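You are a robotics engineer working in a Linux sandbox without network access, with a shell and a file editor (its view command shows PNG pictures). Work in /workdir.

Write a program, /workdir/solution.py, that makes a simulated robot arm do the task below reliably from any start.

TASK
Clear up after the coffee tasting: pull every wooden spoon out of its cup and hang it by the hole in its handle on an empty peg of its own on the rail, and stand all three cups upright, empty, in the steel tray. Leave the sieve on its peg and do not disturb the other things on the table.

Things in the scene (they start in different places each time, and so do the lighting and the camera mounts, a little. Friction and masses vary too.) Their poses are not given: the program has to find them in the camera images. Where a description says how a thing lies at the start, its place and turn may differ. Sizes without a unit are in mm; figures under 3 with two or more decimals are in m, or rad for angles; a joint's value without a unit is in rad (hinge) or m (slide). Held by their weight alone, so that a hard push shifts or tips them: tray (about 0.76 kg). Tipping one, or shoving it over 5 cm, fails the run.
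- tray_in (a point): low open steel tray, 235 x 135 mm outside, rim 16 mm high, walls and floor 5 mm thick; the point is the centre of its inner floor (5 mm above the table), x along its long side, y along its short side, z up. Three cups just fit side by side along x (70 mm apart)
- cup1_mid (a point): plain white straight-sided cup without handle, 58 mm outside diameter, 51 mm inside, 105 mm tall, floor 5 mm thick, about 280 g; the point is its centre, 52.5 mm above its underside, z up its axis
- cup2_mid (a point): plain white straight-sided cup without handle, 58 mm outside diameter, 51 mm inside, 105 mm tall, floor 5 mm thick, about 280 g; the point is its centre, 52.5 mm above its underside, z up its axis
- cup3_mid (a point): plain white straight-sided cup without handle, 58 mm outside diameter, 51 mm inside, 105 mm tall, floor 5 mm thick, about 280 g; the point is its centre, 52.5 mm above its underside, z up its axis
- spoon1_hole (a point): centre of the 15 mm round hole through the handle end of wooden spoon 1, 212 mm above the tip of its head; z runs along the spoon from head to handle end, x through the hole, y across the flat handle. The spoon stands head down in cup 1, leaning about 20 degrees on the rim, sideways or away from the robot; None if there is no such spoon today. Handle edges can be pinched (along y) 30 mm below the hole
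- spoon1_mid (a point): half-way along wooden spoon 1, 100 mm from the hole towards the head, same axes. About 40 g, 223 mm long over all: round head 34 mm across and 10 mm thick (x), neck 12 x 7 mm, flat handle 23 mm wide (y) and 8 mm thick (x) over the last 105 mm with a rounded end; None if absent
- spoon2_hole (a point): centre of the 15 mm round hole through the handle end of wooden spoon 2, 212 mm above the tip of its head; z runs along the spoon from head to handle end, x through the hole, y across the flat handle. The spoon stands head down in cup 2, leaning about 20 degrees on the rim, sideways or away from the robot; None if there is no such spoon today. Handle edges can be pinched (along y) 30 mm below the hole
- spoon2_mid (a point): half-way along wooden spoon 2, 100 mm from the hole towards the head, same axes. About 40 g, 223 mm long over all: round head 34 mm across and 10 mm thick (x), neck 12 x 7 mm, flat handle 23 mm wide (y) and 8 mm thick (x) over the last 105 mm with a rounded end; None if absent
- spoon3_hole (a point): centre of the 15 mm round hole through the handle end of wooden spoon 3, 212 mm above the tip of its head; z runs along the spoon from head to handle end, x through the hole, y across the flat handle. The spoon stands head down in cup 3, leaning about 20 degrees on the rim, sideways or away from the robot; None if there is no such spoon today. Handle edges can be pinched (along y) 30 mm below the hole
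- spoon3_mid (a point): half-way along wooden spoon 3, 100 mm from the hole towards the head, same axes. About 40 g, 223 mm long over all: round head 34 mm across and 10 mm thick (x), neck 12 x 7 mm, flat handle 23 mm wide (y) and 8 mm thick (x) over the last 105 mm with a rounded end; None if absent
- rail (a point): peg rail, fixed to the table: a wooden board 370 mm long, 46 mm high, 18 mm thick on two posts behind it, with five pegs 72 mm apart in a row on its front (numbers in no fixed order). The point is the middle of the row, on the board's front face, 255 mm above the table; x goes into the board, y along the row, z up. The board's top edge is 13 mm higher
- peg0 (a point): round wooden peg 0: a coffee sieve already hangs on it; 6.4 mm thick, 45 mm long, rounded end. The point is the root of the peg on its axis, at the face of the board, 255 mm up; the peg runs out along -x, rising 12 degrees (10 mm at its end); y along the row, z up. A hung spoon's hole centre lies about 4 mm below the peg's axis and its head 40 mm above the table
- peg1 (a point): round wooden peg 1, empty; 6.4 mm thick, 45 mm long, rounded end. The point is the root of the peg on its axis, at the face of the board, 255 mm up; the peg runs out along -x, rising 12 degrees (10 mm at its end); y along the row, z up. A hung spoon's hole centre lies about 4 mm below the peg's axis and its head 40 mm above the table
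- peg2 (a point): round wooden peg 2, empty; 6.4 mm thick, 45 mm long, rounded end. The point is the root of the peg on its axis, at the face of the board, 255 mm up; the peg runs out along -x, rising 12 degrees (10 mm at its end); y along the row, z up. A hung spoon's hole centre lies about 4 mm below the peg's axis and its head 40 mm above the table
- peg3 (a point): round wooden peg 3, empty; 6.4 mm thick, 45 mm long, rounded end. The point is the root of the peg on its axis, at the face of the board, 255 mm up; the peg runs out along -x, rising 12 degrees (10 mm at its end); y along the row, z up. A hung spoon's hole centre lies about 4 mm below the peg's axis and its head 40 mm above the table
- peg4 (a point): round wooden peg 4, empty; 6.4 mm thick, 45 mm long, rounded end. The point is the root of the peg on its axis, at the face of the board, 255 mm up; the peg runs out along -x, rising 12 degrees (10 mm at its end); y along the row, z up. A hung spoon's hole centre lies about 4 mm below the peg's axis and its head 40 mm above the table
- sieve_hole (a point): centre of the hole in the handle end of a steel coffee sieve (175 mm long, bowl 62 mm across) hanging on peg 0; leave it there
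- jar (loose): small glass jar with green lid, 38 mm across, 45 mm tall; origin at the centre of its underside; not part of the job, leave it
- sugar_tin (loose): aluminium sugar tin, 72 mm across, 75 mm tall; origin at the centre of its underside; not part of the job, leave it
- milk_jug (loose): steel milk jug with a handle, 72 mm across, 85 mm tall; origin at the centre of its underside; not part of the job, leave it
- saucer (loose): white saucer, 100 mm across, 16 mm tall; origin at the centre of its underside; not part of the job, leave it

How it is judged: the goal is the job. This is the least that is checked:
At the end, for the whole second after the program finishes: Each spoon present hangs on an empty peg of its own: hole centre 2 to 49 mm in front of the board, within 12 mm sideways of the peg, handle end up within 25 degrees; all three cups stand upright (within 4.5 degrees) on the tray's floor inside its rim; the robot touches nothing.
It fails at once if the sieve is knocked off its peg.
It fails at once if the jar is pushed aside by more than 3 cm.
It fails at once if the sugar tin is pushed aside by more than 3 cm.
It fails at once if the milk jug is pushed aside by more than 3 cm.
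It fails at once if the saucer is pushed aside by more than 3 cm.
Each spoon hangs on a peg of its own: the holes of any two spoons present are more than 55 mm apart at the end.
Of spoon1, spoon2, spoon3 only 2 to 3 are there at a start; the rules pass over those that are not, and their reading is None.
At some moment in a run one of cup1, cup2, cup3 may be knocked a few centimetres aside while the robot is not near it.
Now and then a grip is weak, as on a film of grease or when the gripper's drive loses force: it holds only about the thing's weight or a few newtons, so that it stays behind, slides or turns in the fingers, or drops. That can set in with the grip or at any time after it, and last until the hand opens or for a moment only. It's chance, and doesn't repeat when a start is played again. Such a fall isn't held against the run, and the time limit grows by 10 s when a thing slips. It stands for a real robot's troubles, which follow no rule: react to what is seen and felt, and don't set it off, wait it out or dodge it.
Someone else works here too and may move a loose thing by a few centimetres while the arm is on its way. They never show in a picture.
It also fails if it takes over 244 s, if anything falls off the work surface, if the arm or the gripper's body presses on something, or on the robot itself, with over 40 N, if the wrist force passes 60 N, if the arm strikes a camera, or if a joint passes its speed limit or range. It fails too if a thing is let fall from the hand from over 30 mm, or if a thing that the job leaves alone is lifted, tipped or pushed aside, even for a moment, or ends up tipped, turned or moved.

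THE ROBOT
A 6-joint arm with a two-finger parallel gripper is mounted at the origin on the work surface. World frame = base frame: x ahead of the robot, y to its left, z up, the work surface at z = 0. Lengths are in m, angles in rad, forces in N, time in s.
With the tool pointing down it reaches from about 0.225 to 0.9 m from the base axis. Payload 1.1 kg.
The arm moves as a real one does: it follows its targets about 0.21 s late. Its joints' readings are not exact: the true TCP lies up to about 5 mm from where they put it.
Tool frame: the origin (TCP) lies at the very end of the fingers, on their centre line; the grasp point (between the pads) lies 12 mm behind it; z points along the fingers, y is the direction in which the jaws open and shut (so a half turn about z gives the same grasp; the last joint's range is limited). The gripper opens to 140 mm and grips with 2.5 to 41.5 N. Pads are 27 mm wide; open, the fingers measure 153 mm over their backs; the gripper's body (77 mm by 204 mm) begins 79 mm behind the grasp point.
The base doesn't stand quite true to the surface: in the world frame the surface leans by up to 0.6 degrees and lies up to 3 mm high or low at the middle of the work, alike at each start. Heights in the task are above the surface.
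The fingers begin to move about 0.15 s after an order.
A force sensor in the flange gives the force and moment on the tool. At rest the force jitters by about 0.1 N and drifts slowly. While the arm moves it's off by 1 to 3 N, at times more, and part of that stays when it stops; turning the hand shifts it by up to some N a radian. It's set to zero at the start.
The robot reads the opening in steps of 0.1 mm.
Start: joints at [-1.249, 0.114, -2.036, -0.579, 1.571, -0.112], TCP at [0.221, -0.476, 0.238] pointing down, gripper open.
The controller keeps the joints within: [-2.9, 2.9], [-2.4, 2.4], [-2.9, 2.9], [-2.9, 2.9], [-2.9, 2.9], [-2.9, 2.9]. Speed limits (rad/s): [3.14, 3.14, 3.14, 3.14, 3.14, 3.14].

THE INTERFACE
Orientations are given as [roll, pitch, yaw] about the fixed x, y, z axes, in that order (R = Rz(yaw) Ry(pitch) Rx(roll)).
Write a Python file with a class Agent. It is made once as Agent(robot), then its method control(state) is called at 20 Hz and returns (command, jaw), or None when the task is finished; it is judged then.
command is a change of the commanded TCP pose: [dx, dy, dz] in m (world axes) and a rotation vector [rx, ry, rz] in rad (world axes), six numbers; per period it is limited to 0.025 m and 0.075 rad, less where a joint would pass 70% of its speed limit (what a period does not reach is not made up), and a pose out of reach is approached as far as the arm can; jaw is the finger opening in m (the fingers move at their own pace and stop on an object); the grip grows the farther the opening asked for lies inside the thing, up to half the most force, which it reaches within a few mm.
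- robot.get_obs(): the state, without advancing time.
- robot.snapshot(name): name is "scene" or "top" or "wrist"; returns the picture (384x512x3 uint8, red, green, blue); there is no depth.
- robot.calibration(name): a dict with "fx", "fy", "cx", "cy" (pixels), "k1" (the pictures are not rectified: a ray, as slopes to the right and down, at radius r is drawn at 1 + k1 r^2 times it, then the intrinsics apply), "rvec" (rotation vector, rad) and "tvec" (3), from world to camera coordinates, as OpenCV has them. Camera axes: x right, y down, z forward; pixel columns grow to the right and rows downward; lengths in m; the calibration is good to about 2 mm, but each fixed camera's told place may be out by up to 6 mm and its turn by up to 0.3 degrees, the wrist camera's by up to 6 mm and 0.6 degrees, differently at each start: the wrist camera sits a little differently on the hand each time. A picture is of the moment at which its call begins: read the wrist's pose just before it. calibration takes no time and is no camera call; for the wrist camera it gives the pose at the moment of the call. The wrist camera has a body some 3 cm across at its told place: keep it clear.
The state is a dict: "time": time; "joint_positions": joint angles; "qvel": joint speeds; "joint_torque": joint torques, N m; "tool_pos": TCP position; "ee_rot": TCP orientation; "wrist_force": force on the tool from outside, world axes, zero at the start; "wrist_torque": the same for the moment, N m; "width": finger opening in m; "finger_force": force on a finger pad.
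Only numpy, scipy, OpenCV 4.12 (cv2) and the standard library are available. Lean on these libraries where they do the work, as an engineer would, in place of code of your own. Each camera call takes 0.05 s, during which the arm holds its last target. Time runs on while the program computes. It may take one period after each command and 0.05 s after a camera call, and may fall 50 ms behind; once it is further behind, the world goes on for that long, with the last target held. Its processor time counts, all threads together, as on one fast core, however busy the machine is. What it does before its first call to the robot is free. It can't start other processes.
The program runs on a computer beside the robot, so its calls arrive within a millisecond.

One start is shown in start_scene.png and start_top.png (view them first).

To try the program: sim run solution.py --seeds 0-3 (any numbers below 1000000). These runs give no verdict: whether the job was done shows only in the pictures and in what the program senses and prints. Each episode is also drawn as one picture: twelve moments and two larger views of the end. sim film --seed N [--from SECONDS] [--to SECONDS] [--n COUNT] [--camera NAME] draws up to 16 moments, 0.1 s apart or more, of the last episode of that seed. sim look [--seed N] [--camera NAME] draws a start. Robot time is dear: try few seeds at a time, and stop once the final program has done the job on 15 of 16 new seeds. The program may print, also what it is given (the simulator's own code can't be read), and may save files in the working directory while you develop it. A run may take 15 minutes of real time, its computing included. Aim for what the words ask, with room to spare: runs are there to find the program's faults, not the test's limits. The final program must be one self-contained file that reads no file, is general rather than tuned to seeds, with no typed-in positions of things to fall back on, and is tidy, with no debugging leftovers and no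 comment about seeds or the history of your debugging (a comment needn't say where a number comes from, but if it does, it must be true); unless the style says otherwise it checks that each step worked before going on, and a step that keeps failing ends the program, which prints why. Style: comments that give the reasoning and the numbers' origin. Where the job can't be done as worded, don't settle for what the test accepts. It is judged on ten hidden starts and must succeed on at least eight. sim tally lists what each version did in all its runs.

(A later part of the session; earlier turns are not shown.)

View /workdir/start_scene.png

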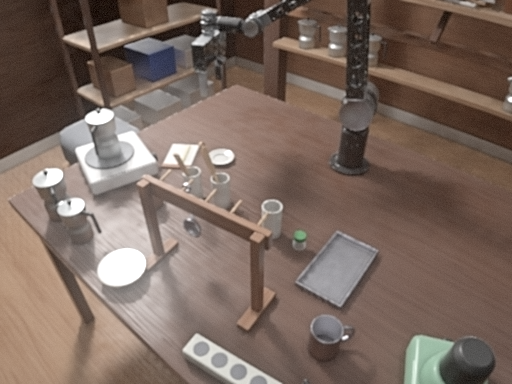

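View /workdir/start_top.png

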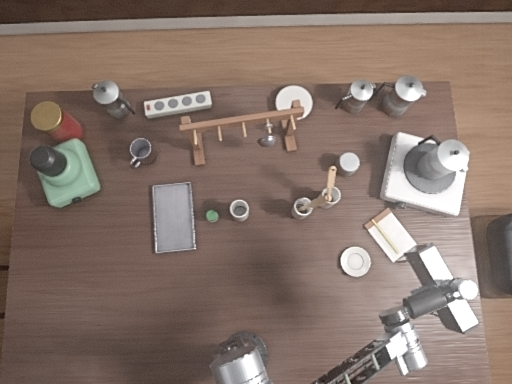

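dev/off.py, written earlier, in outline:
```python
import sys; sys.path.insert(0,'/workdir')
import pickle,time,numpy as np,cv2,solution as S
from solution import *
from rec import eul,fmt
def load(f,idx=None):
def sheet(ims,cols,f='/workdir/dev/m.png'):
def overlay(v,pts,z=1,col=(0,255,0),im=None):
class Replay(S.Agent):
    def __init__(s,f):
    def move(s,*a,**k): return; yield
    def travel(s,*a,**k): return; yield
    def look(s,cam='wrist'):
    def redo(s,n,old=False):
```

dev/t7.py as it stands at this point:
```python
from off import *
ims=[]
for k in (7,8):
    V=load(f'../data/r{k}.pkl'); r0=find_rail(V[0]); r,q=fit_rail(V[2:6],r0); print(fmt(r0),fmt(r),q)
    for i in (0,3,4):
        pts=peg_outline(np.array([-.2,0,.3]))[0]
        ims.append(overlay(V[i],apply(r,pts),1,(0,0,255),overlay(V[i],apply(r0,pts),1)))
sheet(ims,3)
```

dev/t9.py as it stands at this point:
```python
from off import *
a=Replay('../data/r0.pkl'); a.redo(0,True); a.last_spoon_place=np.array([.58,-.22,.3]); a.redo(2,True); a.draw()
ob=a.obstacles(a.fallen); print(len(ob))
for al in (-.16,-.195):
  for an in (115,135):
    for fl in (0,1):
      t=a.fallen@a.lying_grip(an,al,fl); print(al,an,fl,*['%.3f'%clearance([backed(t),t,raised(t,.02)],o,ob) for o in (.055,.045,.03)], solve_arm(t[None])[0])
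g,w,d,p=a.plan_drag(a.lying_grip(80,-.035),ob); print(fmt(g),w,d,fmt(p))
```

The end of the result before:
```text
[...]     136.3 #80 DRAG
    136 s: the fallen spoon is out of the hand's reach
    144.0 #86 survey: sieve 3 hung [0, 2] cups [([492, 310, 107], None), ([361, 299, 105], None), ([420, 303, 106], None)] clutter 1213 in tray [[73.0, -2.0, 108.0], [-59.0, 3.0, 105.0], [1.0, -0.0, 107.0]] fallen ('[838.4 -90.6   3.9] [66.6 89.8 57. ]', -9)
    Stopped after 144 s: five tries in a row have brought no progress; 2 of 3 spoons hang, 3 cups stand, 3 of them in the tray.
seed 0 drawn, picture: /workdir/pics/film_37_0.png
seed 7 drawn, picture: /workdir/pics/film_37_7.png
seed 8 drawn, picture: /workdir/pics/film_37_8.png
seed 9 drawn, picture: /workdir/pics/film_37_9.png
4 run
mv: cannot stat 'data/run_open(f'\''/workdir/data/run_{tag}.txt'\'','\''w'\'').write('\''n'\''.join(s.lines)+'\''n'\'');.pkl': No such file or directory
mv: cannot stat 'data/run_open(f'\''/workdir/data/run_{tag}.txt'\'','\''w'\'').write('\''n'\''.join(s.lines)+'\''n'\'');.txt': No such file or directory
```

```bash
cd /workdir; rm -f data/run_*; for k in 0 8 9 6; do echo == $k; grep -n "fit_tray\|survey" data/r$k.txt | cut -c1-110 | head -34; done
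```

```text
== 0
19:5.5 #5 fit_tray [547.  249.8   0.9] [0.  0.  5.6] q 0.98
20:5.5 #5 fit_tray [545.5 249.9   0.4] [-0.   0.   5.7] q 0.97
25:5.5 #5 survey: sieve 3 hung [] cups [([480, -127, 103], None), ([489, -322, 101], 70), ([524, 34, 103], 70)
55:22.6 #15 fit_tray [546.4 249.7   1.6] [0.  0.  5.4] q 0.99
56:22.6 #15 fit_tray [545.5 249.9   1.2] [-0.   0.   5.6] q 0.97
62:22.6 #15 survey: sieve 3 hung [] cups [([489, -322, 101], None), ([480, -127, 103], None), ([524, 34, 103],
96:43.6 #26 fit_tray [547.6 247.9   1.6] [0.  0.  5.1] q 1.00
97:43.6 #26 fit_tray [547.6 247.7   1.6] [-0.   0.   5.1] q 1.00
102:45.5 #27 fit_tray [547.5 248.4   1.6] [0.  0.  5.2] q 1.00
103:45.5 #27 fit_tray [555.1 249.3   1.6] [-0.   0.   5.3] q 1.00
120:57.0 #31 fit_tray [544.4 247.9   1.6] [-0.   0.   4.8] q 1.00
121:57.0 #31 fit_tray [544.3 247.6   1.6] [-0.   0.   4.8] q 1.00
126:59.5 #32 fit_tray [546.  248.5   1.6] [-0.   0.   4.9] q 0.98
127:59.5 #32 fit_tray [546.5 248.6   1.6] [-0.  -0.   5.2] q 0.97
144:75.1 #36 fit_tray [547.9 249.3   1.6] [0. 0. 5.] q 0.70
145:75.1 #36 fit_tray [548.6 248.9   1.6] [0.  0.  5.8] q 0.82
150:77.3 #37 fit_tray [546.8 247.9   1.6] [0.  0.  5.2] q 0.94
151:77.3 #37 fit_tray [547.  248.    1.6] [ 0.  -0.   5.2] q 0.94
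171:86.9 #44 fit_tray [544.1 249.1   0.8] [0.  0.  5.4] q 1.00
172:86.9 #44 fit_tray [543.9 249.9   0.5] [0.  0.  5.3] q 1.00
178:86.9 #44 survey: sieve 3 hung [4] cups [([615, 256, 107], None), ([544, 250, 108], None), ([467, 247, 108]
190:93.3 #47 fit_tray [544.4 249.    0.8] [0.  0.  5.1] q 1.00
191:93.3 #47 fit_tray [544.7 249.    0.8] [-0.   0.   5.1] q 1.00
196:94.8 #48 fit_tray [544.5 248.8   0.8] [0.  0.  4.9] q 1.00
197:94.8 #48 fit_tray [550.1 249.4   0.8] [ 0. -0.  5.] q 1.00
218:102.8 #55 fit_tray [543.6 249.4   1.5] [0.  0.  5.2] q 1.00
219:102.8 #55 fit_tray [543.9 250.    0.7] [0.  0.  5.1] q 1.00
225:102.8 #55 survey: sieve 3 hung [4] cups [([615, 256, 108], None), ([544, 250, 108], None), ([480, 247, 111
265:137.8 #71 fit_tray [542.6 249.5   1.9] [0.  0.  5.2] q 1.00
266:137.8 #71 fit_tray [543.8 250.    1.4] [0.  0.  5.1] q 0.99
271:137.8 #71 survey: sieve 3 hung [0, 4] cups [([615, 256, 108], None), ([544, 250, 108], None), ([480, 247, 
== 8
20:5.4 #5 fit_tray [473.5 286.6  -0.3] [-0.   0.  -9.5] q 0.99
21:5.4 #5 fit_tray [471.2 286.5  -0.1] [-0.   0.  -9.9] q 0.99
26:5.4 #5 survey: sieve 0 hung [] cups [([446, -185, 102], 84), ([403, -288, 101], 45), ([453, 33, 103], 74)] 
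56:19.5 #14 fit_tray [473.  287.   -0.1] [ 0.   0.  -9.5] q 0.99
57:19.5 #14 fit_tray [473.7 286.5  -1.6] [ 0.  -0.  -9.1] q 0.99
62:19.5 #14 survey: sieve 0 hung [] cups [([408, -231, 103], 42), ([453, 33, 103], 77), ([446, -185, 103], 84)
98:36.7 #25 fit_tray [472.8 287.1   0.2] [ 0.   0.  -9.5] q 0.99
99:36.7 #25 fit_tray [473.7 286.6  -1.1] [ 0.  -0.  -9.3] q 0.99
105:36.7 #25 survey: sieve 0 hung [] cups [([408, -231, 103], 43), ([453, 34, 103], None), ([446, -185, 103], 
118:45.2 #28 fit_tray [472.3 287.8   0.2] [-0.   0.  -9.5] q 1.00
119:45.2 #28 fit_tray [470.7 288.    0.2] [-0.   0.  -9.5] q 0.97
124:47.3 #29 fit_tray [474.  297.7   0.2] [ -0.    0.  -10.6] q 0.22
125:47.3 #29 fit_tray [460.  305.2   0.2] [-0.   0.  -9.2] q 1.00
150:57.7 #36 fit_tray [479.  301.5   0.1] [-0.   0.  -9.3] q 1.00
151:57.7 #36 fit_tray [480.8 300.    0.5] [-0.   0.  -9.2] q 1.00
157:57.7 #36 survey: sieve 0 hung [] cups [([408, -231, 103], 43), ([446, -185, 103], 84), ([413, 311, 104], N
177:65.9 #42 fit_tray [479.4 301.1   0.3] [-0.   0.  -9.4] q 0.98
178:65.9 #42 fit_tray [480.9 300.    0.7] [ 0.   0.  -9.4] q 0.99
184:65.9 #42 survey: sieve 0 hung [] cups [([408, -232, 103], 42), ([446, -185, 103], 84), ([414, 311, 104], N
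206:74.0 #48 fit_tray [479.3 300.9   0.7] [-0.   0.  -9.5] q 0.99
207:74.0 #48 fit_tray [480.9 300.    0.4] [ 0.  -0.  -9.3] q 0.99
213:74.0 #48 survey: sieve 0 hung [] cups [([408, -231, 103], 43), ([446, -185, 103], 84), ([414, 311, 104], N
233:82.1 #54 fit_tray [479.3 300.6   1.3] [-0.   0.  -9.6] q 0.99
234:82.1 #54 fit_tray [480.9 300.1   0.7] [ 0.   0.  -9.5] q 0.99
240:82.1 #54 survey: sieve 0 hung [] cups [([408, -232, 103], 42), ([446, -185, 103], 85), ([414, 311, 104], N
262:90.1 #60 fit_tray [479.3 300.4   1.4] [-0.   0.  -9.6] q 0.99
263:90.1 #60 fit_tray [480.3 299.9   1.9] [-0.   0.  -9.6] q 1.00
269:90.1 #60 survey: sieve 0 hung [] cups [([408, -231, 103], 43), ([446, -185, 103], 84), ([414, 311, 104], N
289:98.1 #66 fit_tray [479.5 300.2   1.9] [-0.   0.  -9.6] q 1.00
290:98.1 #66 fit_tray [480.8 300.1   1.1] [ 0.  -0.  -9.6] q 0.99
296:98.1 #66 survey: sieve 0 hung [] cups [([408, -232, 103], 42), ([446, -185, 103], 85), ([414, 311, 104], N
== 9
22:5.5 #5 fit_tray [439.4 314.   -0.1] [-0.  -0.   6.5] q 1.00
23:5.5 #5 fit_tray [439.4 314.   -0.1] [-0.  -0.   6.5] q 1.00
28:5.5 #5 survey: sieve 3 hung [] cups [([443, -376, 102], 46), ([467, -149, 101], 90), ([446, -33, 102], 24)]
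67:23.2 #17 fit_tray [438.7 313.8   0. ] [-0.  -0.   6.7] q 1.00
68:23.2 #17 fit_tray [439.6 314.3  -0.4] [-0.   0.   6.7] q 1.00
74:23.2 #17 survey: sieve 3 hung [] cups [([443, -375, 102], 46), ([467, -149, 102], 91), ([447, -33, 102], No
134:61.7 #38 fit_tray [436.4 314.8   0. ] [-0.  -0.   7.1] q 0.97
135:61.7 #38 fit_tray [436.1 314.7   0. ] [-0. -0.  7.] q 0.96
140:63.9 #39 fit_tray [437.4 306.7   0. ] [-0. -0.  7.] q 1.00
141:63.9 #39 fit_tray [425.  304.9   0. ] [0. 0. 7.] q 1.00
158:75.9 #43 fit_tray [432.8 305.5   0. ] [-0.  0.  7.] q 0.74
159:75.9 #43 fit_tray [417.9 303.6   0. ] [-0.  0.  7.] q 0.96
164:78.2 #44 fit_tray [418.4 303.7   0. ] [-0.   0.   6.9] q 0.96
165:78.2 #44 fit_tray [418.6 303.8   0. ] [ 0.  -0.   6.9] q 0.99
182:93.7 #48 fit_tray [418.6 303.1   0. ] [-0.   0.   6.6] q 0.77
183:93.7 #48 fit_tray [418.4 303.7   0. ] [ 0.  -0.   6.1] q 0.91
188:96.4 #49 fit_tray [419.6 303.2   0. ] [ 0.  -0.   6.9] q 0.95
189:96.4 #49 fit_tray [419.7 303.2   0. ] [-0.   0.   6.9] q 0.93
211:105.8 #56 fit_tray [419.5 303.    0.2] [ 0.  -0.   7.1] q 0.99
212:105.8 #56 fit_tray [419.7 302.3   1. ] [-0.  -0.   7.1] q 1.00
218:105.8 #56 survey: sieve 3 hung [0, 2] cups [([492, 310, 107], None), ([361, 299, 105], None), ([420, 302, 
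238:113.6 #62 fit_tray [419.5 302.9   0.3] [ 0.  -0.   7.1] q 0.99
239:113.6 #62 fit_tray [419.7 302.2   1.1] [-0.  -0.   7.1] q 0.99
245:113.6 #62 survey: sieve 3 hung [0, 2] cups [([492, 310, 107], None), ([361, 299, 105], None), ([420, 303, 
265:121.2 #68 fit_tray [419.4 302.8   0.2] [-0.  -0.   7.2] q 0.99
266:121.2 #68 fit_tray [419.7 302.3   0.9] [-0.  -0.   7.1] q 0.99
272:121.2 #68 survey: sieve 3 hung [0, 2] cups [([492, 310, 107], None), ([361, 299, 105], None), ([420, 303, 
292:128.8 #74 fit_tray [419.4 302.8  -0.3] [-0.  -0.   7.2] q 0.98
293:128.8 #74 fit_tray [419.7 302.2   0.8] [-0.  -0.   7.1] q 0.99
299:128.8 #74 survey: sieve 3 hung [0, 2] cups [([492, 310, 107], None), ([361, 299, 105], None), ([420, 303, 
319:136.3 #80 fit_tray [419.4 302.9  -0.2] [-0.  -0.   7.2] q 0.98
320:136.3 #80 fit_tray [419.7 302.3   0.7] [-0.  -0.   7.1] q 0.99
326:136.3 #80 survey: sieve 3 hung [0, 2] cups [([492, 310, 107], None), ([361, 299, 105], None), ([420, 303, 
346:144.0 #86 fit_tray [419.3 302.9  -0.6] [-0.  -0.   7.2] q 1.00
== 6
22:5.9 #5 fit_tray [563.5 267.8  -1.8] [-0.   0.  10.7] q 1.00
23:5.9 #5 fit_tray [561.4 265.9   0.6] [-0.   0.  10.6] q 1.00
28:5.9 #5 survey: sieve 0 hung [] cups [([459, -179, 103], 60), ([401, -284, 101], 53), ([513, -5, 103], -35)]
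62:21.5 #15 fit_tray [563.1 267.4  -1.8] [-0.   0.  10.7] q 1.00
63:21.5 #15 fit_tray [561.5 265.8  -0.1] [-0.   0.  10.7] q 1.00
68:21.5 #15 survey: sieve 0 hung [] cups [([459, -179, 103], 60), ([401, -284, 101], 54), ([525, 39, 102], -61
144:71.4 #42 fit_tray [566.7 267.9  -1.8] [-0.   0.  10.8] q 1.00
145:71.4 #42 fit_tray [566.5 267.8  -1.8] [-0.   0.  10.8] q 1.00
150:73.5 #43 fit_tray [564.3 267.   -1.8] [-0.   0.  10.9] q 1.00
151:73.5 #43 fit_tray [564.6 266.6  -1.8] [ 0.  0. 11.] q 1.00
168:87.3 #47 fit_tray [566.4 267.4  -1.8] [ 0.  0. 11.] q 0.89
169:87.3 #47 fit_tray [566.5 267.7  -1.8] [ 0.   0.  11.1] q 1.00
174:89.8 #48 fit_tray [565.9 267.1  -1.8] [ 0.   0.  10.9] q 1.00
175:89.8 #48 fit_tray [565.9 266.8  -1.8] [-0. -0. 11.] q 1.00
192:104.8 #52 fit_tray [567.2 265.8  -1.8] [ 0.   0.  11.1] q 0.96
193:104.8 #52 fit_tray [566.8 265.5  -1.8] [ 0.  0. 11.] q 1.00
198:107.0 #53 fit_tray [567.  266.3  -1.8] [ 0.  0. 11.] q 0.93
199:107.0 #53 fit_tray [567.  266.2  -1.8] [-0. -0. 11.] q 0.93
221:116.3 #60 fit_tray [564.  266.4   0. ] [ 0.   0.  10.9] q 0.99
222:116.3 #60 fit_tray [561.3 265.9   0.8] [-0.   0.  10.7] q 1.00
227:116.3 #60 survey: sieve 0 hung [1, 2, 3] cups [([635, 281, 106], None), ([493, 252, 107], None), ([565, 26
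```

```bash
cd /workdir; sed -n 98,112p data/r0.txt | cut -c1-130;  sed -n 192,204p data/r0.txt | cut -c1-130; cd dev; python3 - <<'E'
from off import *
ims=[]
for k,idx in ((0,(26,27,28,48)),(9,(38,39)),(8,(28,29)),(2,(24,))):
    V=load(f'../data/r{k}.pkl'); ims+=[overlay(V[i],[[0,0,0]]) for i in idx]
sheet(ims,3)
E
```

View /workdir/dev/m.png

```text
45.5 #26 move v 0.12 lim 12 maxF 2.1 stop None err [ 0.7 -2.   1. ] ff 20.7 w 57.7
45.5 #27 fit_rim [476.3 239.5 157.3] [-0.  -0.  13.7] q 0.86
45.5 #27 fit_rim [474.7 239.4 152.4] [-0.  -0.  13.7] q 0.46
45.5 #27 fit_rim [477.  240.1 143.6] [-0.  -0.  13.7] q 0.18
45.5 #27 fit_tray [547.5 248.4   1.6] [0.  0.  5.2] q 1.00
45.5 #27 fit_tray [555.1 249.3   1.6] [-0.   0.   5.3] q 1.00
46.7 #27 move v 0.06 lim 9 maxF 1.3 stop None err [ 0.2 -0.8  1.5] ff 20.7 w 57.7
48.3 #27 move v 0.012 lim 6 maxF 9.8 stop [-0.5 -0.1  8. ] err [-0.7 -0.3 -0.8] ff 20.7 w 57.7
49.9 #27 move v 0.15 lim 25 maxF 1.7 stop None err [ 0.1 -0.8 -0.4] ff 0.0 w 90.0
49.9 #28 fit_rim [476.7 241.9 108.9] [0.  0.  5.2] q 0.94
51.9 #28 move v 0.4 lim 25 maxF 3.2 stop None err [ 0.9 -0.6  2.7] ff 0.0 w 90.0
51.9 #29 fit_rim [ 480.9 -128.3  102.7] [-0.  0.  0.] q 0.86
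51.9 #29 best_spoon [ 539.2 -147.2  201. ] [ -0.  22. -18.] q 2.32
53.2 #29 move v 0.08 lim 9 maxF 1.5 stop None err [ 0.3 -0.8  1.6] ff 0.0 w 90.0
54.7 #29 move v 0.1 lim 25 maxF 5.3 stop None err [ 0.  -0.7 -0.3] ff 20.7 w 58.2
94.8 #47 move v 0.12 lim 12 maxF 3.1 stop None err [ 0.3 -0.7  0.9] ff 20.6 w 58.2
94.8 #48 fit_rim [472.8 242.2 157.2] [-0.   0.  13.9] q 0.75
94.8 #48 fit_rim [468.7 241.8 144.7] [-0.   0.  13.9] q 0.40
94.8 #48 fit_rim [470.4 243.  138.2] [-0.   0.  13.9] q 0.21
94.8 #48 fit_tray [544.5 248.8   0.8] [0.  0.  4.9] q 1.00
94.8 #48 fit_tray [550.1 249.4   0.8] [ 0. -0.  5.] q 1.00
96.4 #48 move v 0.06 lim 9 maxF 9.3 stop [ 1.3 -1.9  8.9] err [-0.3 -0.3 -0.3] ff 20.6 w 58.2
97.9 #48 move v 0.15 lim 25 maxF 1.7 stop None err [ 0.1 -0.8 -0.4] ff 0.0 w 90.0
97.9 #49 fit_rim [482.4 245.8 113.6] [0.  0.  4.9] q 0.86
99.2 #51 move v 0.4 lim 25 maxF 2.4 stop None err [ 0.9 -1.2 -1.9] ff 0.0 w 139.7
100.4 #52 move v 0.4 lim 25 maxF 2.2 stop None err [-0.5  0.9  0.7] ff 0.0 w 139.7
101.6 #53 move v 0.4 lim 25 maxF 3.0 stop None err [0.4 0.9 0.9] ff 0.0 w 139.7
102.8 #54 move v 0.4 lim 25 maxF 2.4 stop None err [1.  0.7 0.8] ff 0.0 w 139.7
```

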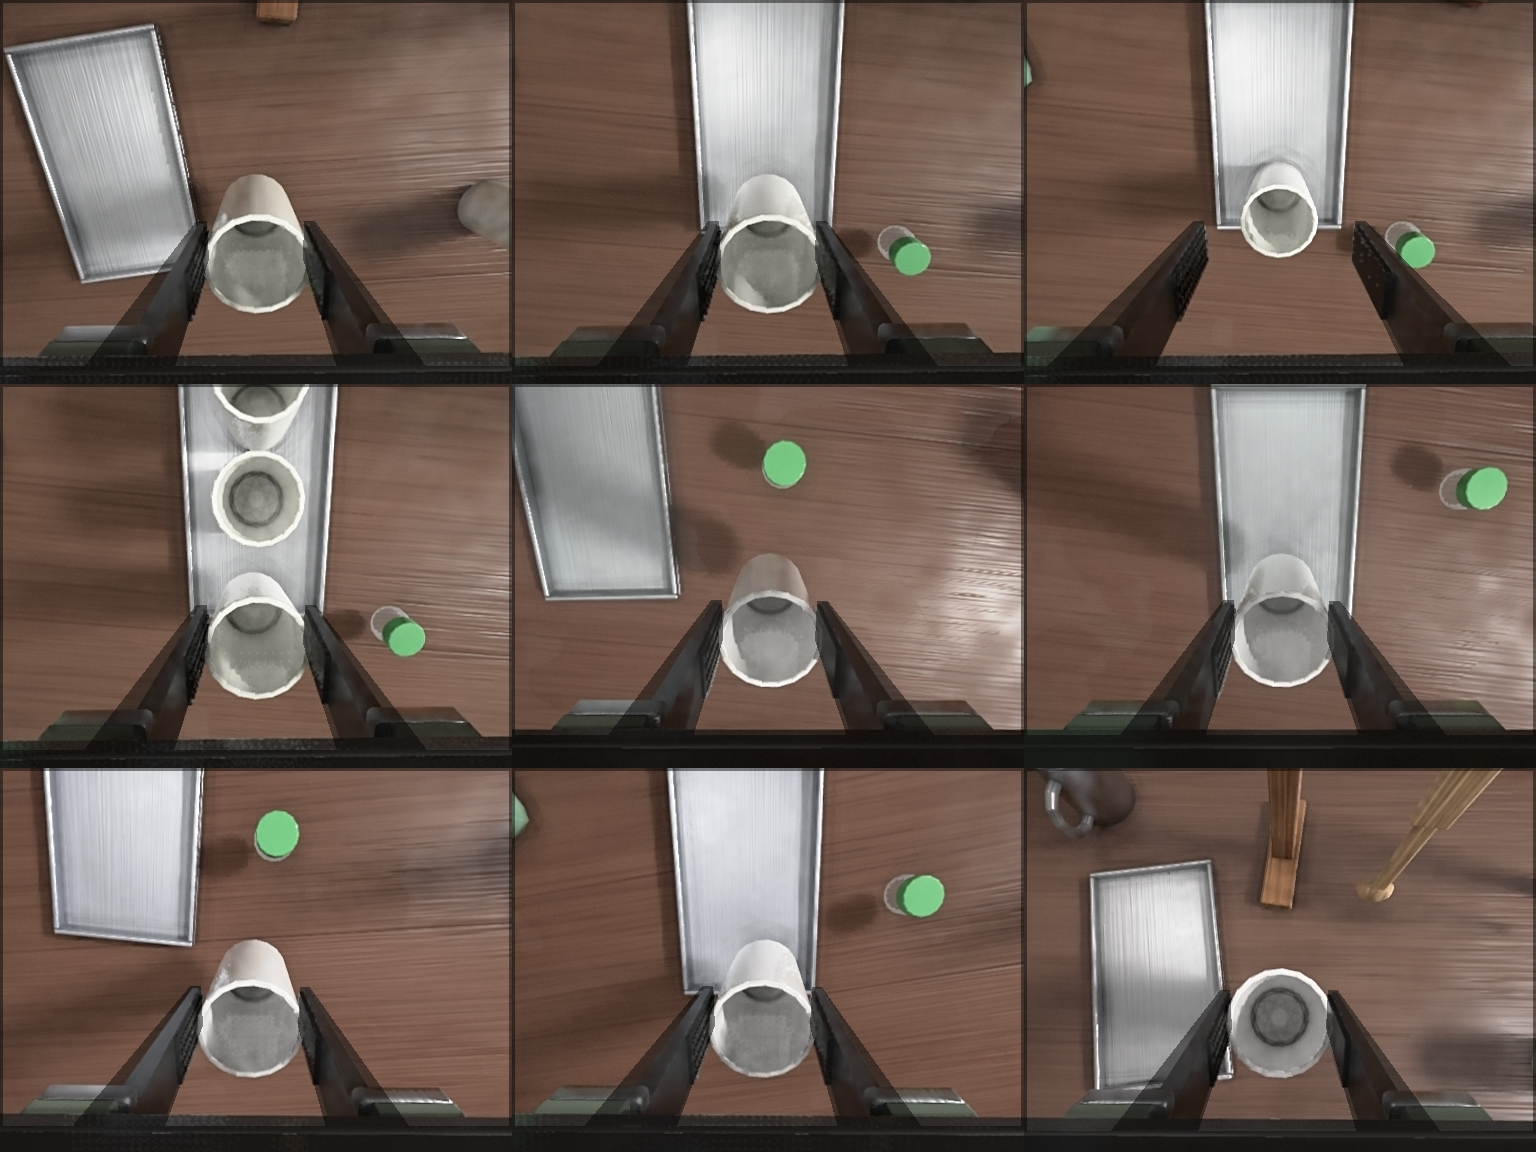

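```bash
cd /workdir; grep "^86.9\|^102.8" data/r0.txt | grep fit_rim | cut -c1-130; sed -n 180,190p data/r0.txt | cut -c1-130; grep -h "fit_rim" data/r[0-9].txt | grep -v "\[ *-\?0\. \+-\?0\. " | awk '$NF>0.45' | python3 -c "
import sys,re,numpy as np
L=[]
for l in sys.stdin:
    m=re.findall(r'\[([^\]]*)\]',l); a=[float(x) for x in m[1].split()]; L.append(np.hypot(a[0],a[1]))
print(len(L),np.percentile(L,[50,75,90,97,100]).round(1))"
cd dev; cat > t9.py <<'E'
from off import *
a=Replay('../data/r8.pkl'); a.redo(0); a.last_spoon_place=np.array([.58,.1,.3]); a.redo(3); a.draw()
for c in a.cups:
    if c.spoon is not None:
        print(fmt(c.rim),np.degrees(heading(c.spoon[:3,2])),a.plan_pull(c,a.obstacles(c,c.spoon))[0])
b=Replay('../data/r0.pkl'); V=b.V
im=cv2.imread('m.png')[250:850,450:1150]
sheet([im,overlay(a.V[33],[[0,0,0]],1.5),overlay(V[44],[[0,0,0]],1.5),overlay(V[45],[[0,0,0]],1.5)],2)
E
python3 t9.py
```

View /workdir/dev/m.png

```text
86.9 #44 fit_rim [615.  255.9 107.4] [-0. -0. -0.] q 0.87
86.9 #44 fit_rim [614.8 255.8 107.7] [-2.2 -1.7  0. ] q 0.92
86.9 #44 fit_rim [543.8 250.  108.1] [-0. -0. -0.] q 0.84
86.9 #44 fit_rim [543.6 250.  108.6] [-1.2 -3.5  0. ] q 0.88
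86.9 #44 fit_rim [467.3 247.  108.1] [-0. -0.  0.] q 0.78
86.9 #44 fit_rim [467.3 246.9 108.3] [-2.7 -7.   0.2] q 0.85
86.9 #44 fit_rim [801.2 271.7 102.6] [ 0. -0. -0.] q 0.27
86.9 #44 fit_rim [800.  271.7 101.9] [-0.6  4.6 -0. ] q 0.31
102.8 #55 fit_rim [615.  255.8 107.6] [-0. -0. -0.] q 0.89
102.8 #55 fit_rim [614.7 255.7 107.8] [-2.1 -1.3  0. ] q 0.92
102.8 #55 fit_rim [543.9 250.1 108.1] [-0. -0. -0.] q 0.85
102.8 #55 fit_rim [543.7 250.  108.5] [-1.3 -3.5  0. ] q 0.87
102.8 #55 fit_rim [480.5 246.9 111.2] [-0.  0.  0.] q 0.66
102.8 #55 fit_rim [480.4 246.5 111. ] [-4.   3.3 -0.1] q 0.75
102.8 #55 fit_rim [799.8 271.1 103.8] [-0. -0.  0.] q 0.30
102.8 #55 fit_rim [798.3 270.8 103. ] [0.2 4.3 0. ] q 0.30
102.8 #55 fit_rim [433.  261.5 102.8] [0. 0. 0.] q 0.25
102.8 #55 fit_rim [433.1 261.6 102.7] [-0.  1. -0.] q 0.26
90.5 #45 fit_rim [468.8 246.2 110.1] [-2.7 -7.   0.2] q 0.84
90.5 #45 best_spoon [507.5 240.3 217.4] [ -1.2   9.6 -12.3] q 1.02
91.8 #45 move v 0.08 lim 9 maxF 1.7 stop None err [ 0.3 -0.7  1.6] ff 0.0 w 90.0
93.3 #45 move v 0.1 lim 25 maxF 5.3 stop None err [ 0.1 -0.8 -0.3] ff 20.6 w 58.2
93.3 #46 fit_rim [470.  243.3 167.9] [-2.8 -6.9  0.2] q 0.70
93.3 #46 fit_rim [469.  243.7 161.7] [-2.8 -6.9  0.2] q 0.55
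93.3 #46 fit_rim [467.5 243.5 154.2] [-2.8 -6.9  0.2] q 0.48
93.3 #47 fit_rim [470.1 243.3 168.5] [-2.8 -6.9  0.2] q 0.72
93.3 #47 fit_rim [469.  243.6 162.6] [-2.8 -6.9  0.2] q 0.54
93.3 #47 fit_rim [467.4 243.4 153.7] [-2.8 -6.9  0.2] q 0.47
93.3 #47 fit_tray [544.4 249.    0.8] [0.  0.  5.1] q 1.00
229 [ 0.6  2.   3.7  7.4 12.1]
[ 407.6 -231.5  102.9] [ 0. -0.  0.] 43.81715737480061 0.01781999549339989
[ 446.3 -184.6  103. ] [-0. -0.  0.] 84.85280187214723 0.017868221003138084
```

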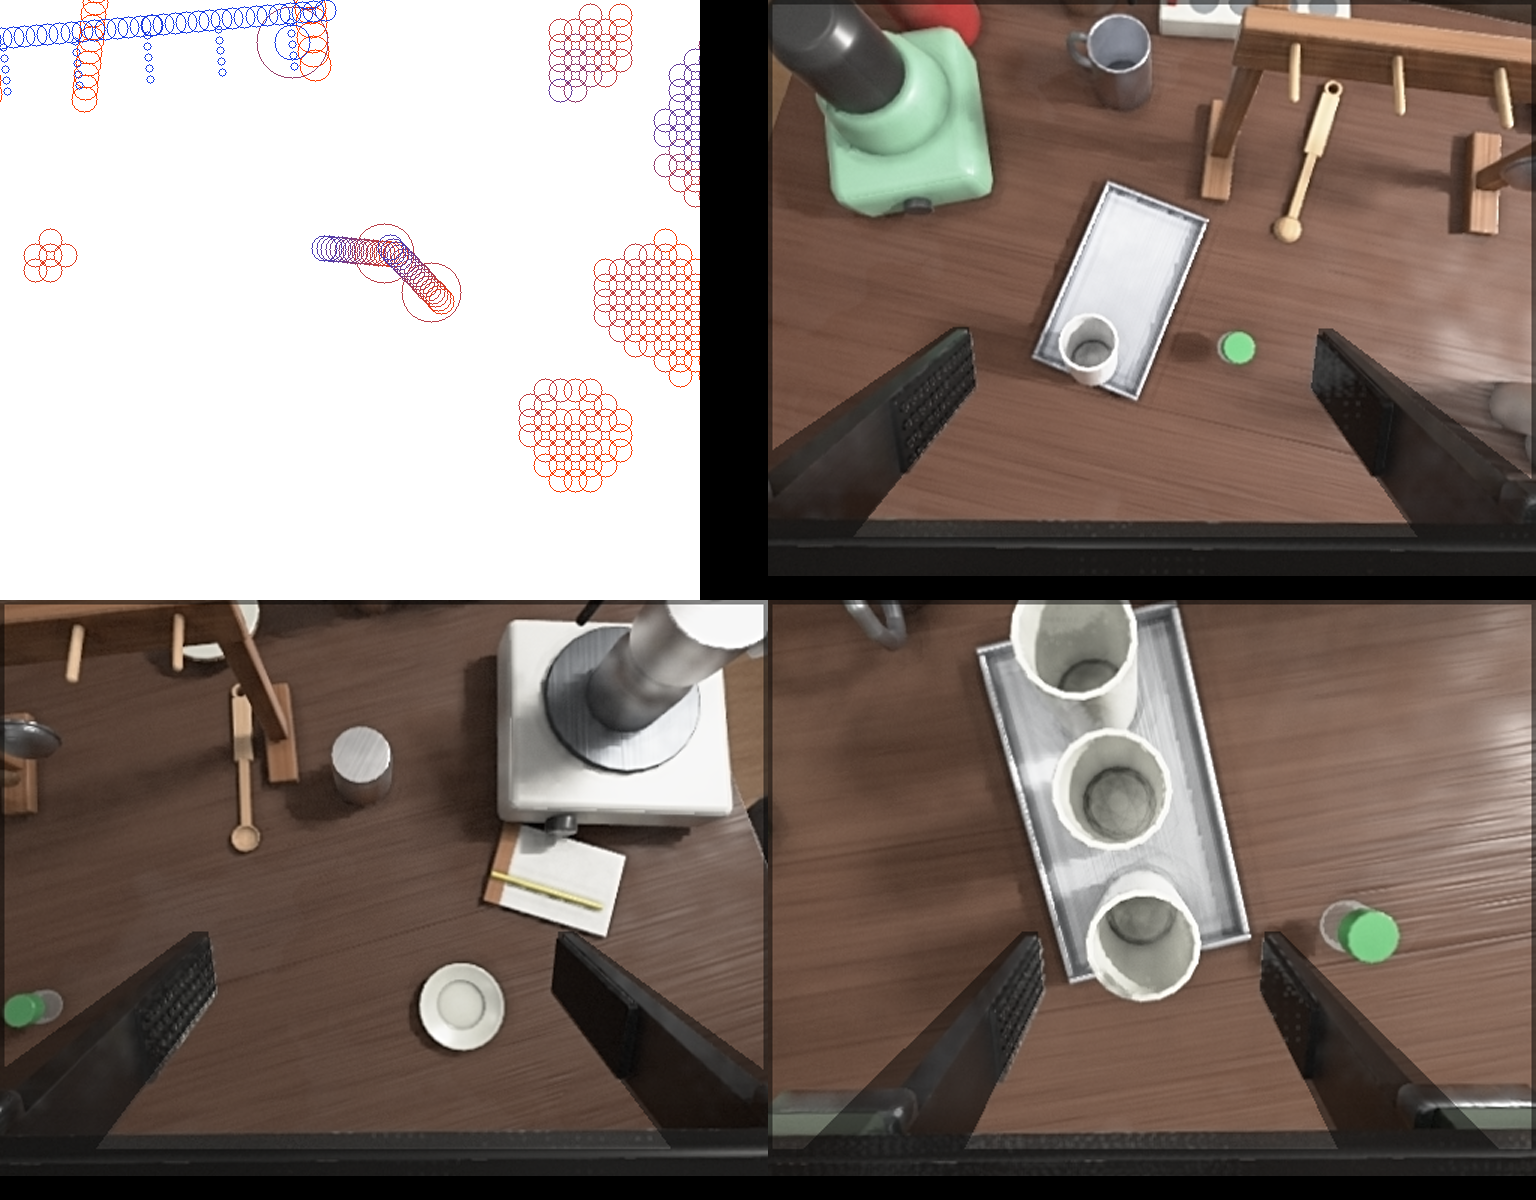

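```bash
cd /workdir; sim film --seed 7 --from 167 --to 173.5 --n 12 --camera wrist; sim film --seed 7 --from 78 --to 84 --n 12 --camera wrist
```

```text
picture: /workdir/pics/part_2_7.png
picture: /workdir/pics/part_3_7.png
```

View /workdir/pics/part_2_7.png

View /workdir/pics/part_3_7.png

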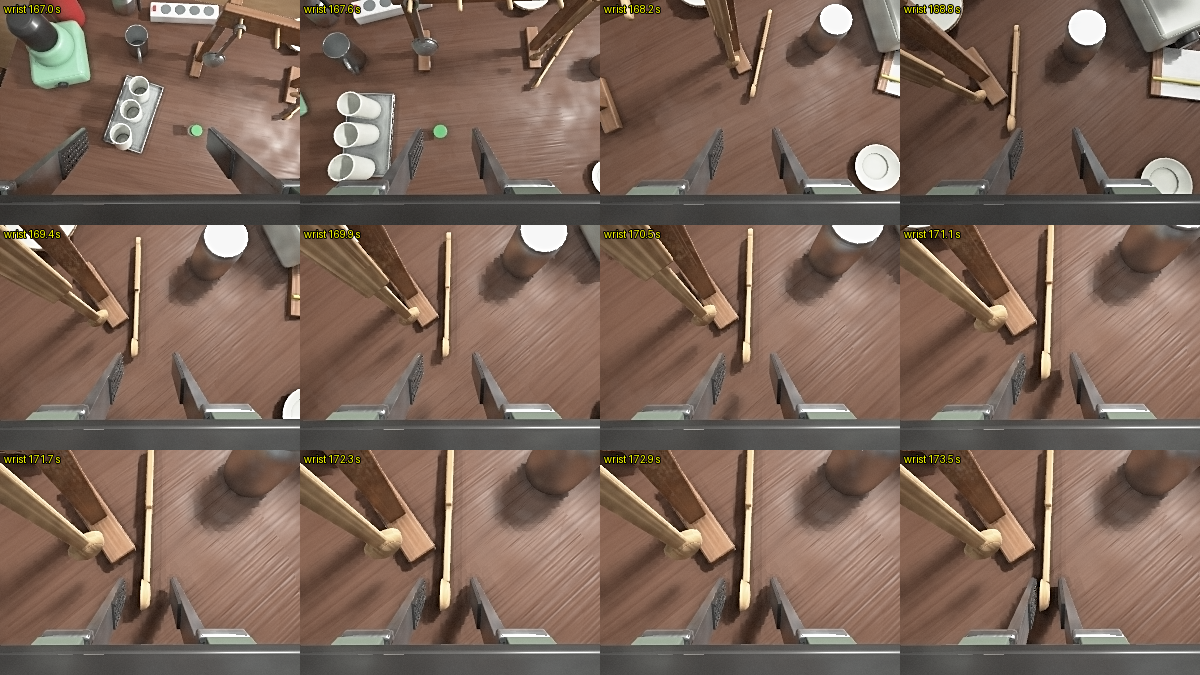

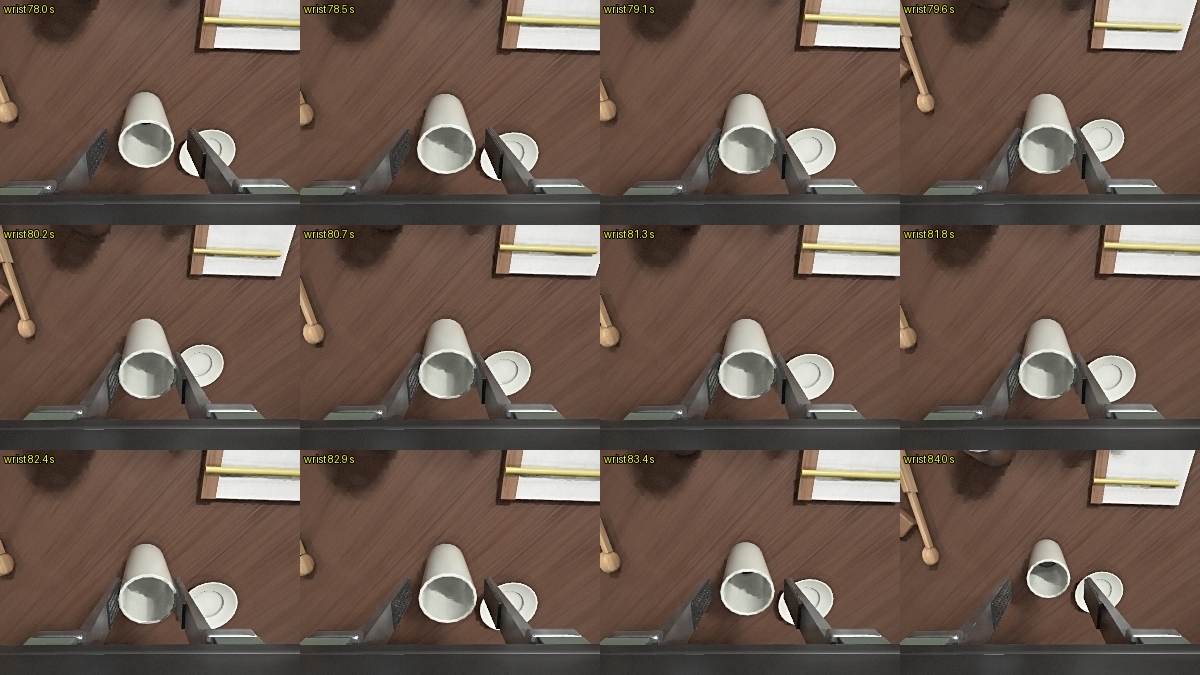

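```bash
cd /workdir/dev; cat > t10.py <<'E'
from off import *
def wall_outline(eye):
    sight=unit(eye*(1,1,0)); side=np.cross(EZ,sight); a=np.arccos(min(CUP_RADIUS/norm(eye[:2]),1))
    outs=[np.cos(a)*sight+s*np.sin(a)*side for s in (-1,1)]
    return join([segment(CUP_RADIUS*o-.03*EZ,CUP_RADIUS*o-.095*EZ,o,10) for o in outs])
def any_edge(p): return abs(drop(p,LIGHT,1))/25+abs(drop(p,WARM,2))/10
def wall_score(views,poses):
    tot=cnt=0
    for v in views:
        pts,_,out=wall_outline(apply(inv(poses[0]),v.pose[:3,3]))
        px=v.project(apply(poses,pts)); n=unit(v.project(apply(poses,pts+1e-3*out))-px)
        st=v.sample(v.channels,px-1.2*n)-v.sample(v.channels,px+1.2*n)
        # hidden by the rim itself
        d=norm(px-v.project(poses[0][:3,3]),axis=-1)>1.15*CUP_RADIUS*v.matrix[0,0]/distance(v.pose,poses[0])
        seen=v.sample(v.valid,px)*d
        tot=tot+(seen*np.minimum(abs(st[...,LIGHT])/20+abs(st[...,WARM])/6,1)).sum(1); cnt=cnt+seen.sum(1)
    return tot/np.maximum(cnt,20),cnt
tilts=np.array([np.eye(4)]+[frame(rotvec=radians(t)*np.array([np.cos(a),np.sin(a),0])) for t in (1.5,11,14) for a in radians(np.arange(0,360,15))])
ims=[]
for k in (0,2,4,5,6,8,9):
    V=load(f'../data/r{k}.pkl'); tops=[i for i,v in enumerate(V) if v.hand is None][::2]; table=fit_rail(V[2:6],find_rail(V[2:6]))[0][2,3]-.255
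    for n in (0,-2,-1):
        i=tops[n]; W=V[i+2:i+6] if (i==0 or k in (0,8,9)) else V[i-4:i]
        rims=[frame(r[:3,3]) for r in find_cups(W,table)]; out=[]
        for r in rims:
            Wv=[v.without([o for o in rims if o is not r]) for v in W]
            s,c=wall_score(Wv,r@tilts); up=s[:25].max(); j=25+s[25:].argmax(); out.append('[%3.0f %4.0f] up %.2f lean %.2f n%2d%s'%(*r[:2,3]*1e3,up,s[j],c[0],' <<' if s[j]>up else '   '))
        print(k,'%4.0f'%W[0].t,*out)
        if k==0 and n==-1: sheet([overlay(v,[[0,0,0]],1.5) for v in W],2)
E
python3 t10.py
```

View /workdir/dev/m.png

```text
0    2 [480 -127] up 0.57 lean 0.63 n48 << [489 -322] up 0.34 lean 0.39 n36 << [524   34] up 0.67 lean 0.59 n59   
0   99 [615  256] up 0.82 lean 0.63 n55    [544  250] up 0.76 lean 0.65 n42    [480  247] up 0.41 lean 0.81 n34 <<
0  134 [615  256] up 0.86 lean 0.61 n54    [544  250] up 0.74 lean 0.64 n36    [480  247] up 0.38 lean 0.77 n30 <<
2    3 [473 -388] up 0.55 lean 0.49 n28    [496  -37] up 0.79 lean 0.68 n51    [449 -181] up 0.97 lean 0.65 n23   
2   57 [421 -148] up 0.80 lean 0.59 n44    [472 -388] up 0.57 lean 0.51 n28    [470  227] up 0.97 lean 0.80 n39   
2  100 [470  227] up 0.99 lean 0.86 n39    [542  237] up 0.80 lean 0.64 n43    [612  248] up 0.74 lean 0.57 n51   
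4    3 [441 -185] up 0.81 lean 0.57 n22    [407 -318] up 0.68 lean 0.53 n20    [420   16] up 0.98 lean 0.65 n35   
4    3 [441 -185] up 0.81 lean 0.57 n22    [407 -318] up 0.68 lean 0.53 n20    [420   16] up 0.98 lean 0.65 n35   
4   83 [441  306] up 0.24 lean 0.39 n 6 << [512  309] up 0.93 lean 0.73 n26    [368  304] up 0.65 lean 0.49 n 8   
5    3 [443 -281] up 0.80 lean 0.60 n27    [499   59] up 0.98 lean 0.72 n46    [531 -210] up 0.95 lean 0.54 n39   
5   84 [461 -321] up 0.89 lean 0.75 n31    [418  270] up 0.77 lean 0.52 n16    [347  278] up 0.40 lean 0.40 n 2   
5  106 [418  270] up 0.75 lean 0.50 n15    [489  261] up 0.95 lean 0.77 n34    [347  278] up 0.45 lean 0.40 n 3   
6    2 [459 -179] up 0.73 lean 0.59 n23    [401 -284] up 0.90 lean 0.60 n24    [513   -5] up 0.54 lean 0.44 n53   
6   18 [459 -179] up 0.74 lean 0.58 n23    [401 -284] up 0.90 lean 0.60 n24    [525   39] up 0.59 lean 0.49 n59   
6  113 [635  281] up 0.78 lean 0.64 n45    [493  252] up 0.86 lean 0.64 n39    [565  266] up 0.70 lean 0.64 n47   
8    2 [446 -185] up 0.73 lean 0.73 n21    [403 -288] up 0.82 lean 0.57 n29    [453   33] up 0.97 lean 0.76 n42   
8   87 [408 -231] up 0.82 lean 0.55 n15    [446 -185] up 0.84 lean 0.55 n16    [414  311] up 0.06 lean 0.56 n 2 <<
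8   95 [408 -232] up 0.72 lean 0.50 n15    [446 -185] up 0.79 lean 0.53 n16    [414  311] up 0.06 lean 0.52 n 1 <<
9    2 [443 -376] up 0.49 lean 0.46 n14    [467 -149] up 0.80 lean 0.56 n40    [446  -33] up 0.73 lean 0.66 n40   
9  133 [492  310] up 0.89 lean 0.65 n16    [361  299] up 0.65 lean 0.49 n10    [420  303] up 0.20 lean 0.32 n 3 <<
9  140 [492  310] up 0.87 lean 0.69 n14    [361  299] up 0.66 lean 0.50 n10    [420  303] up 0.17 lean 0.32 n 3 <<
```

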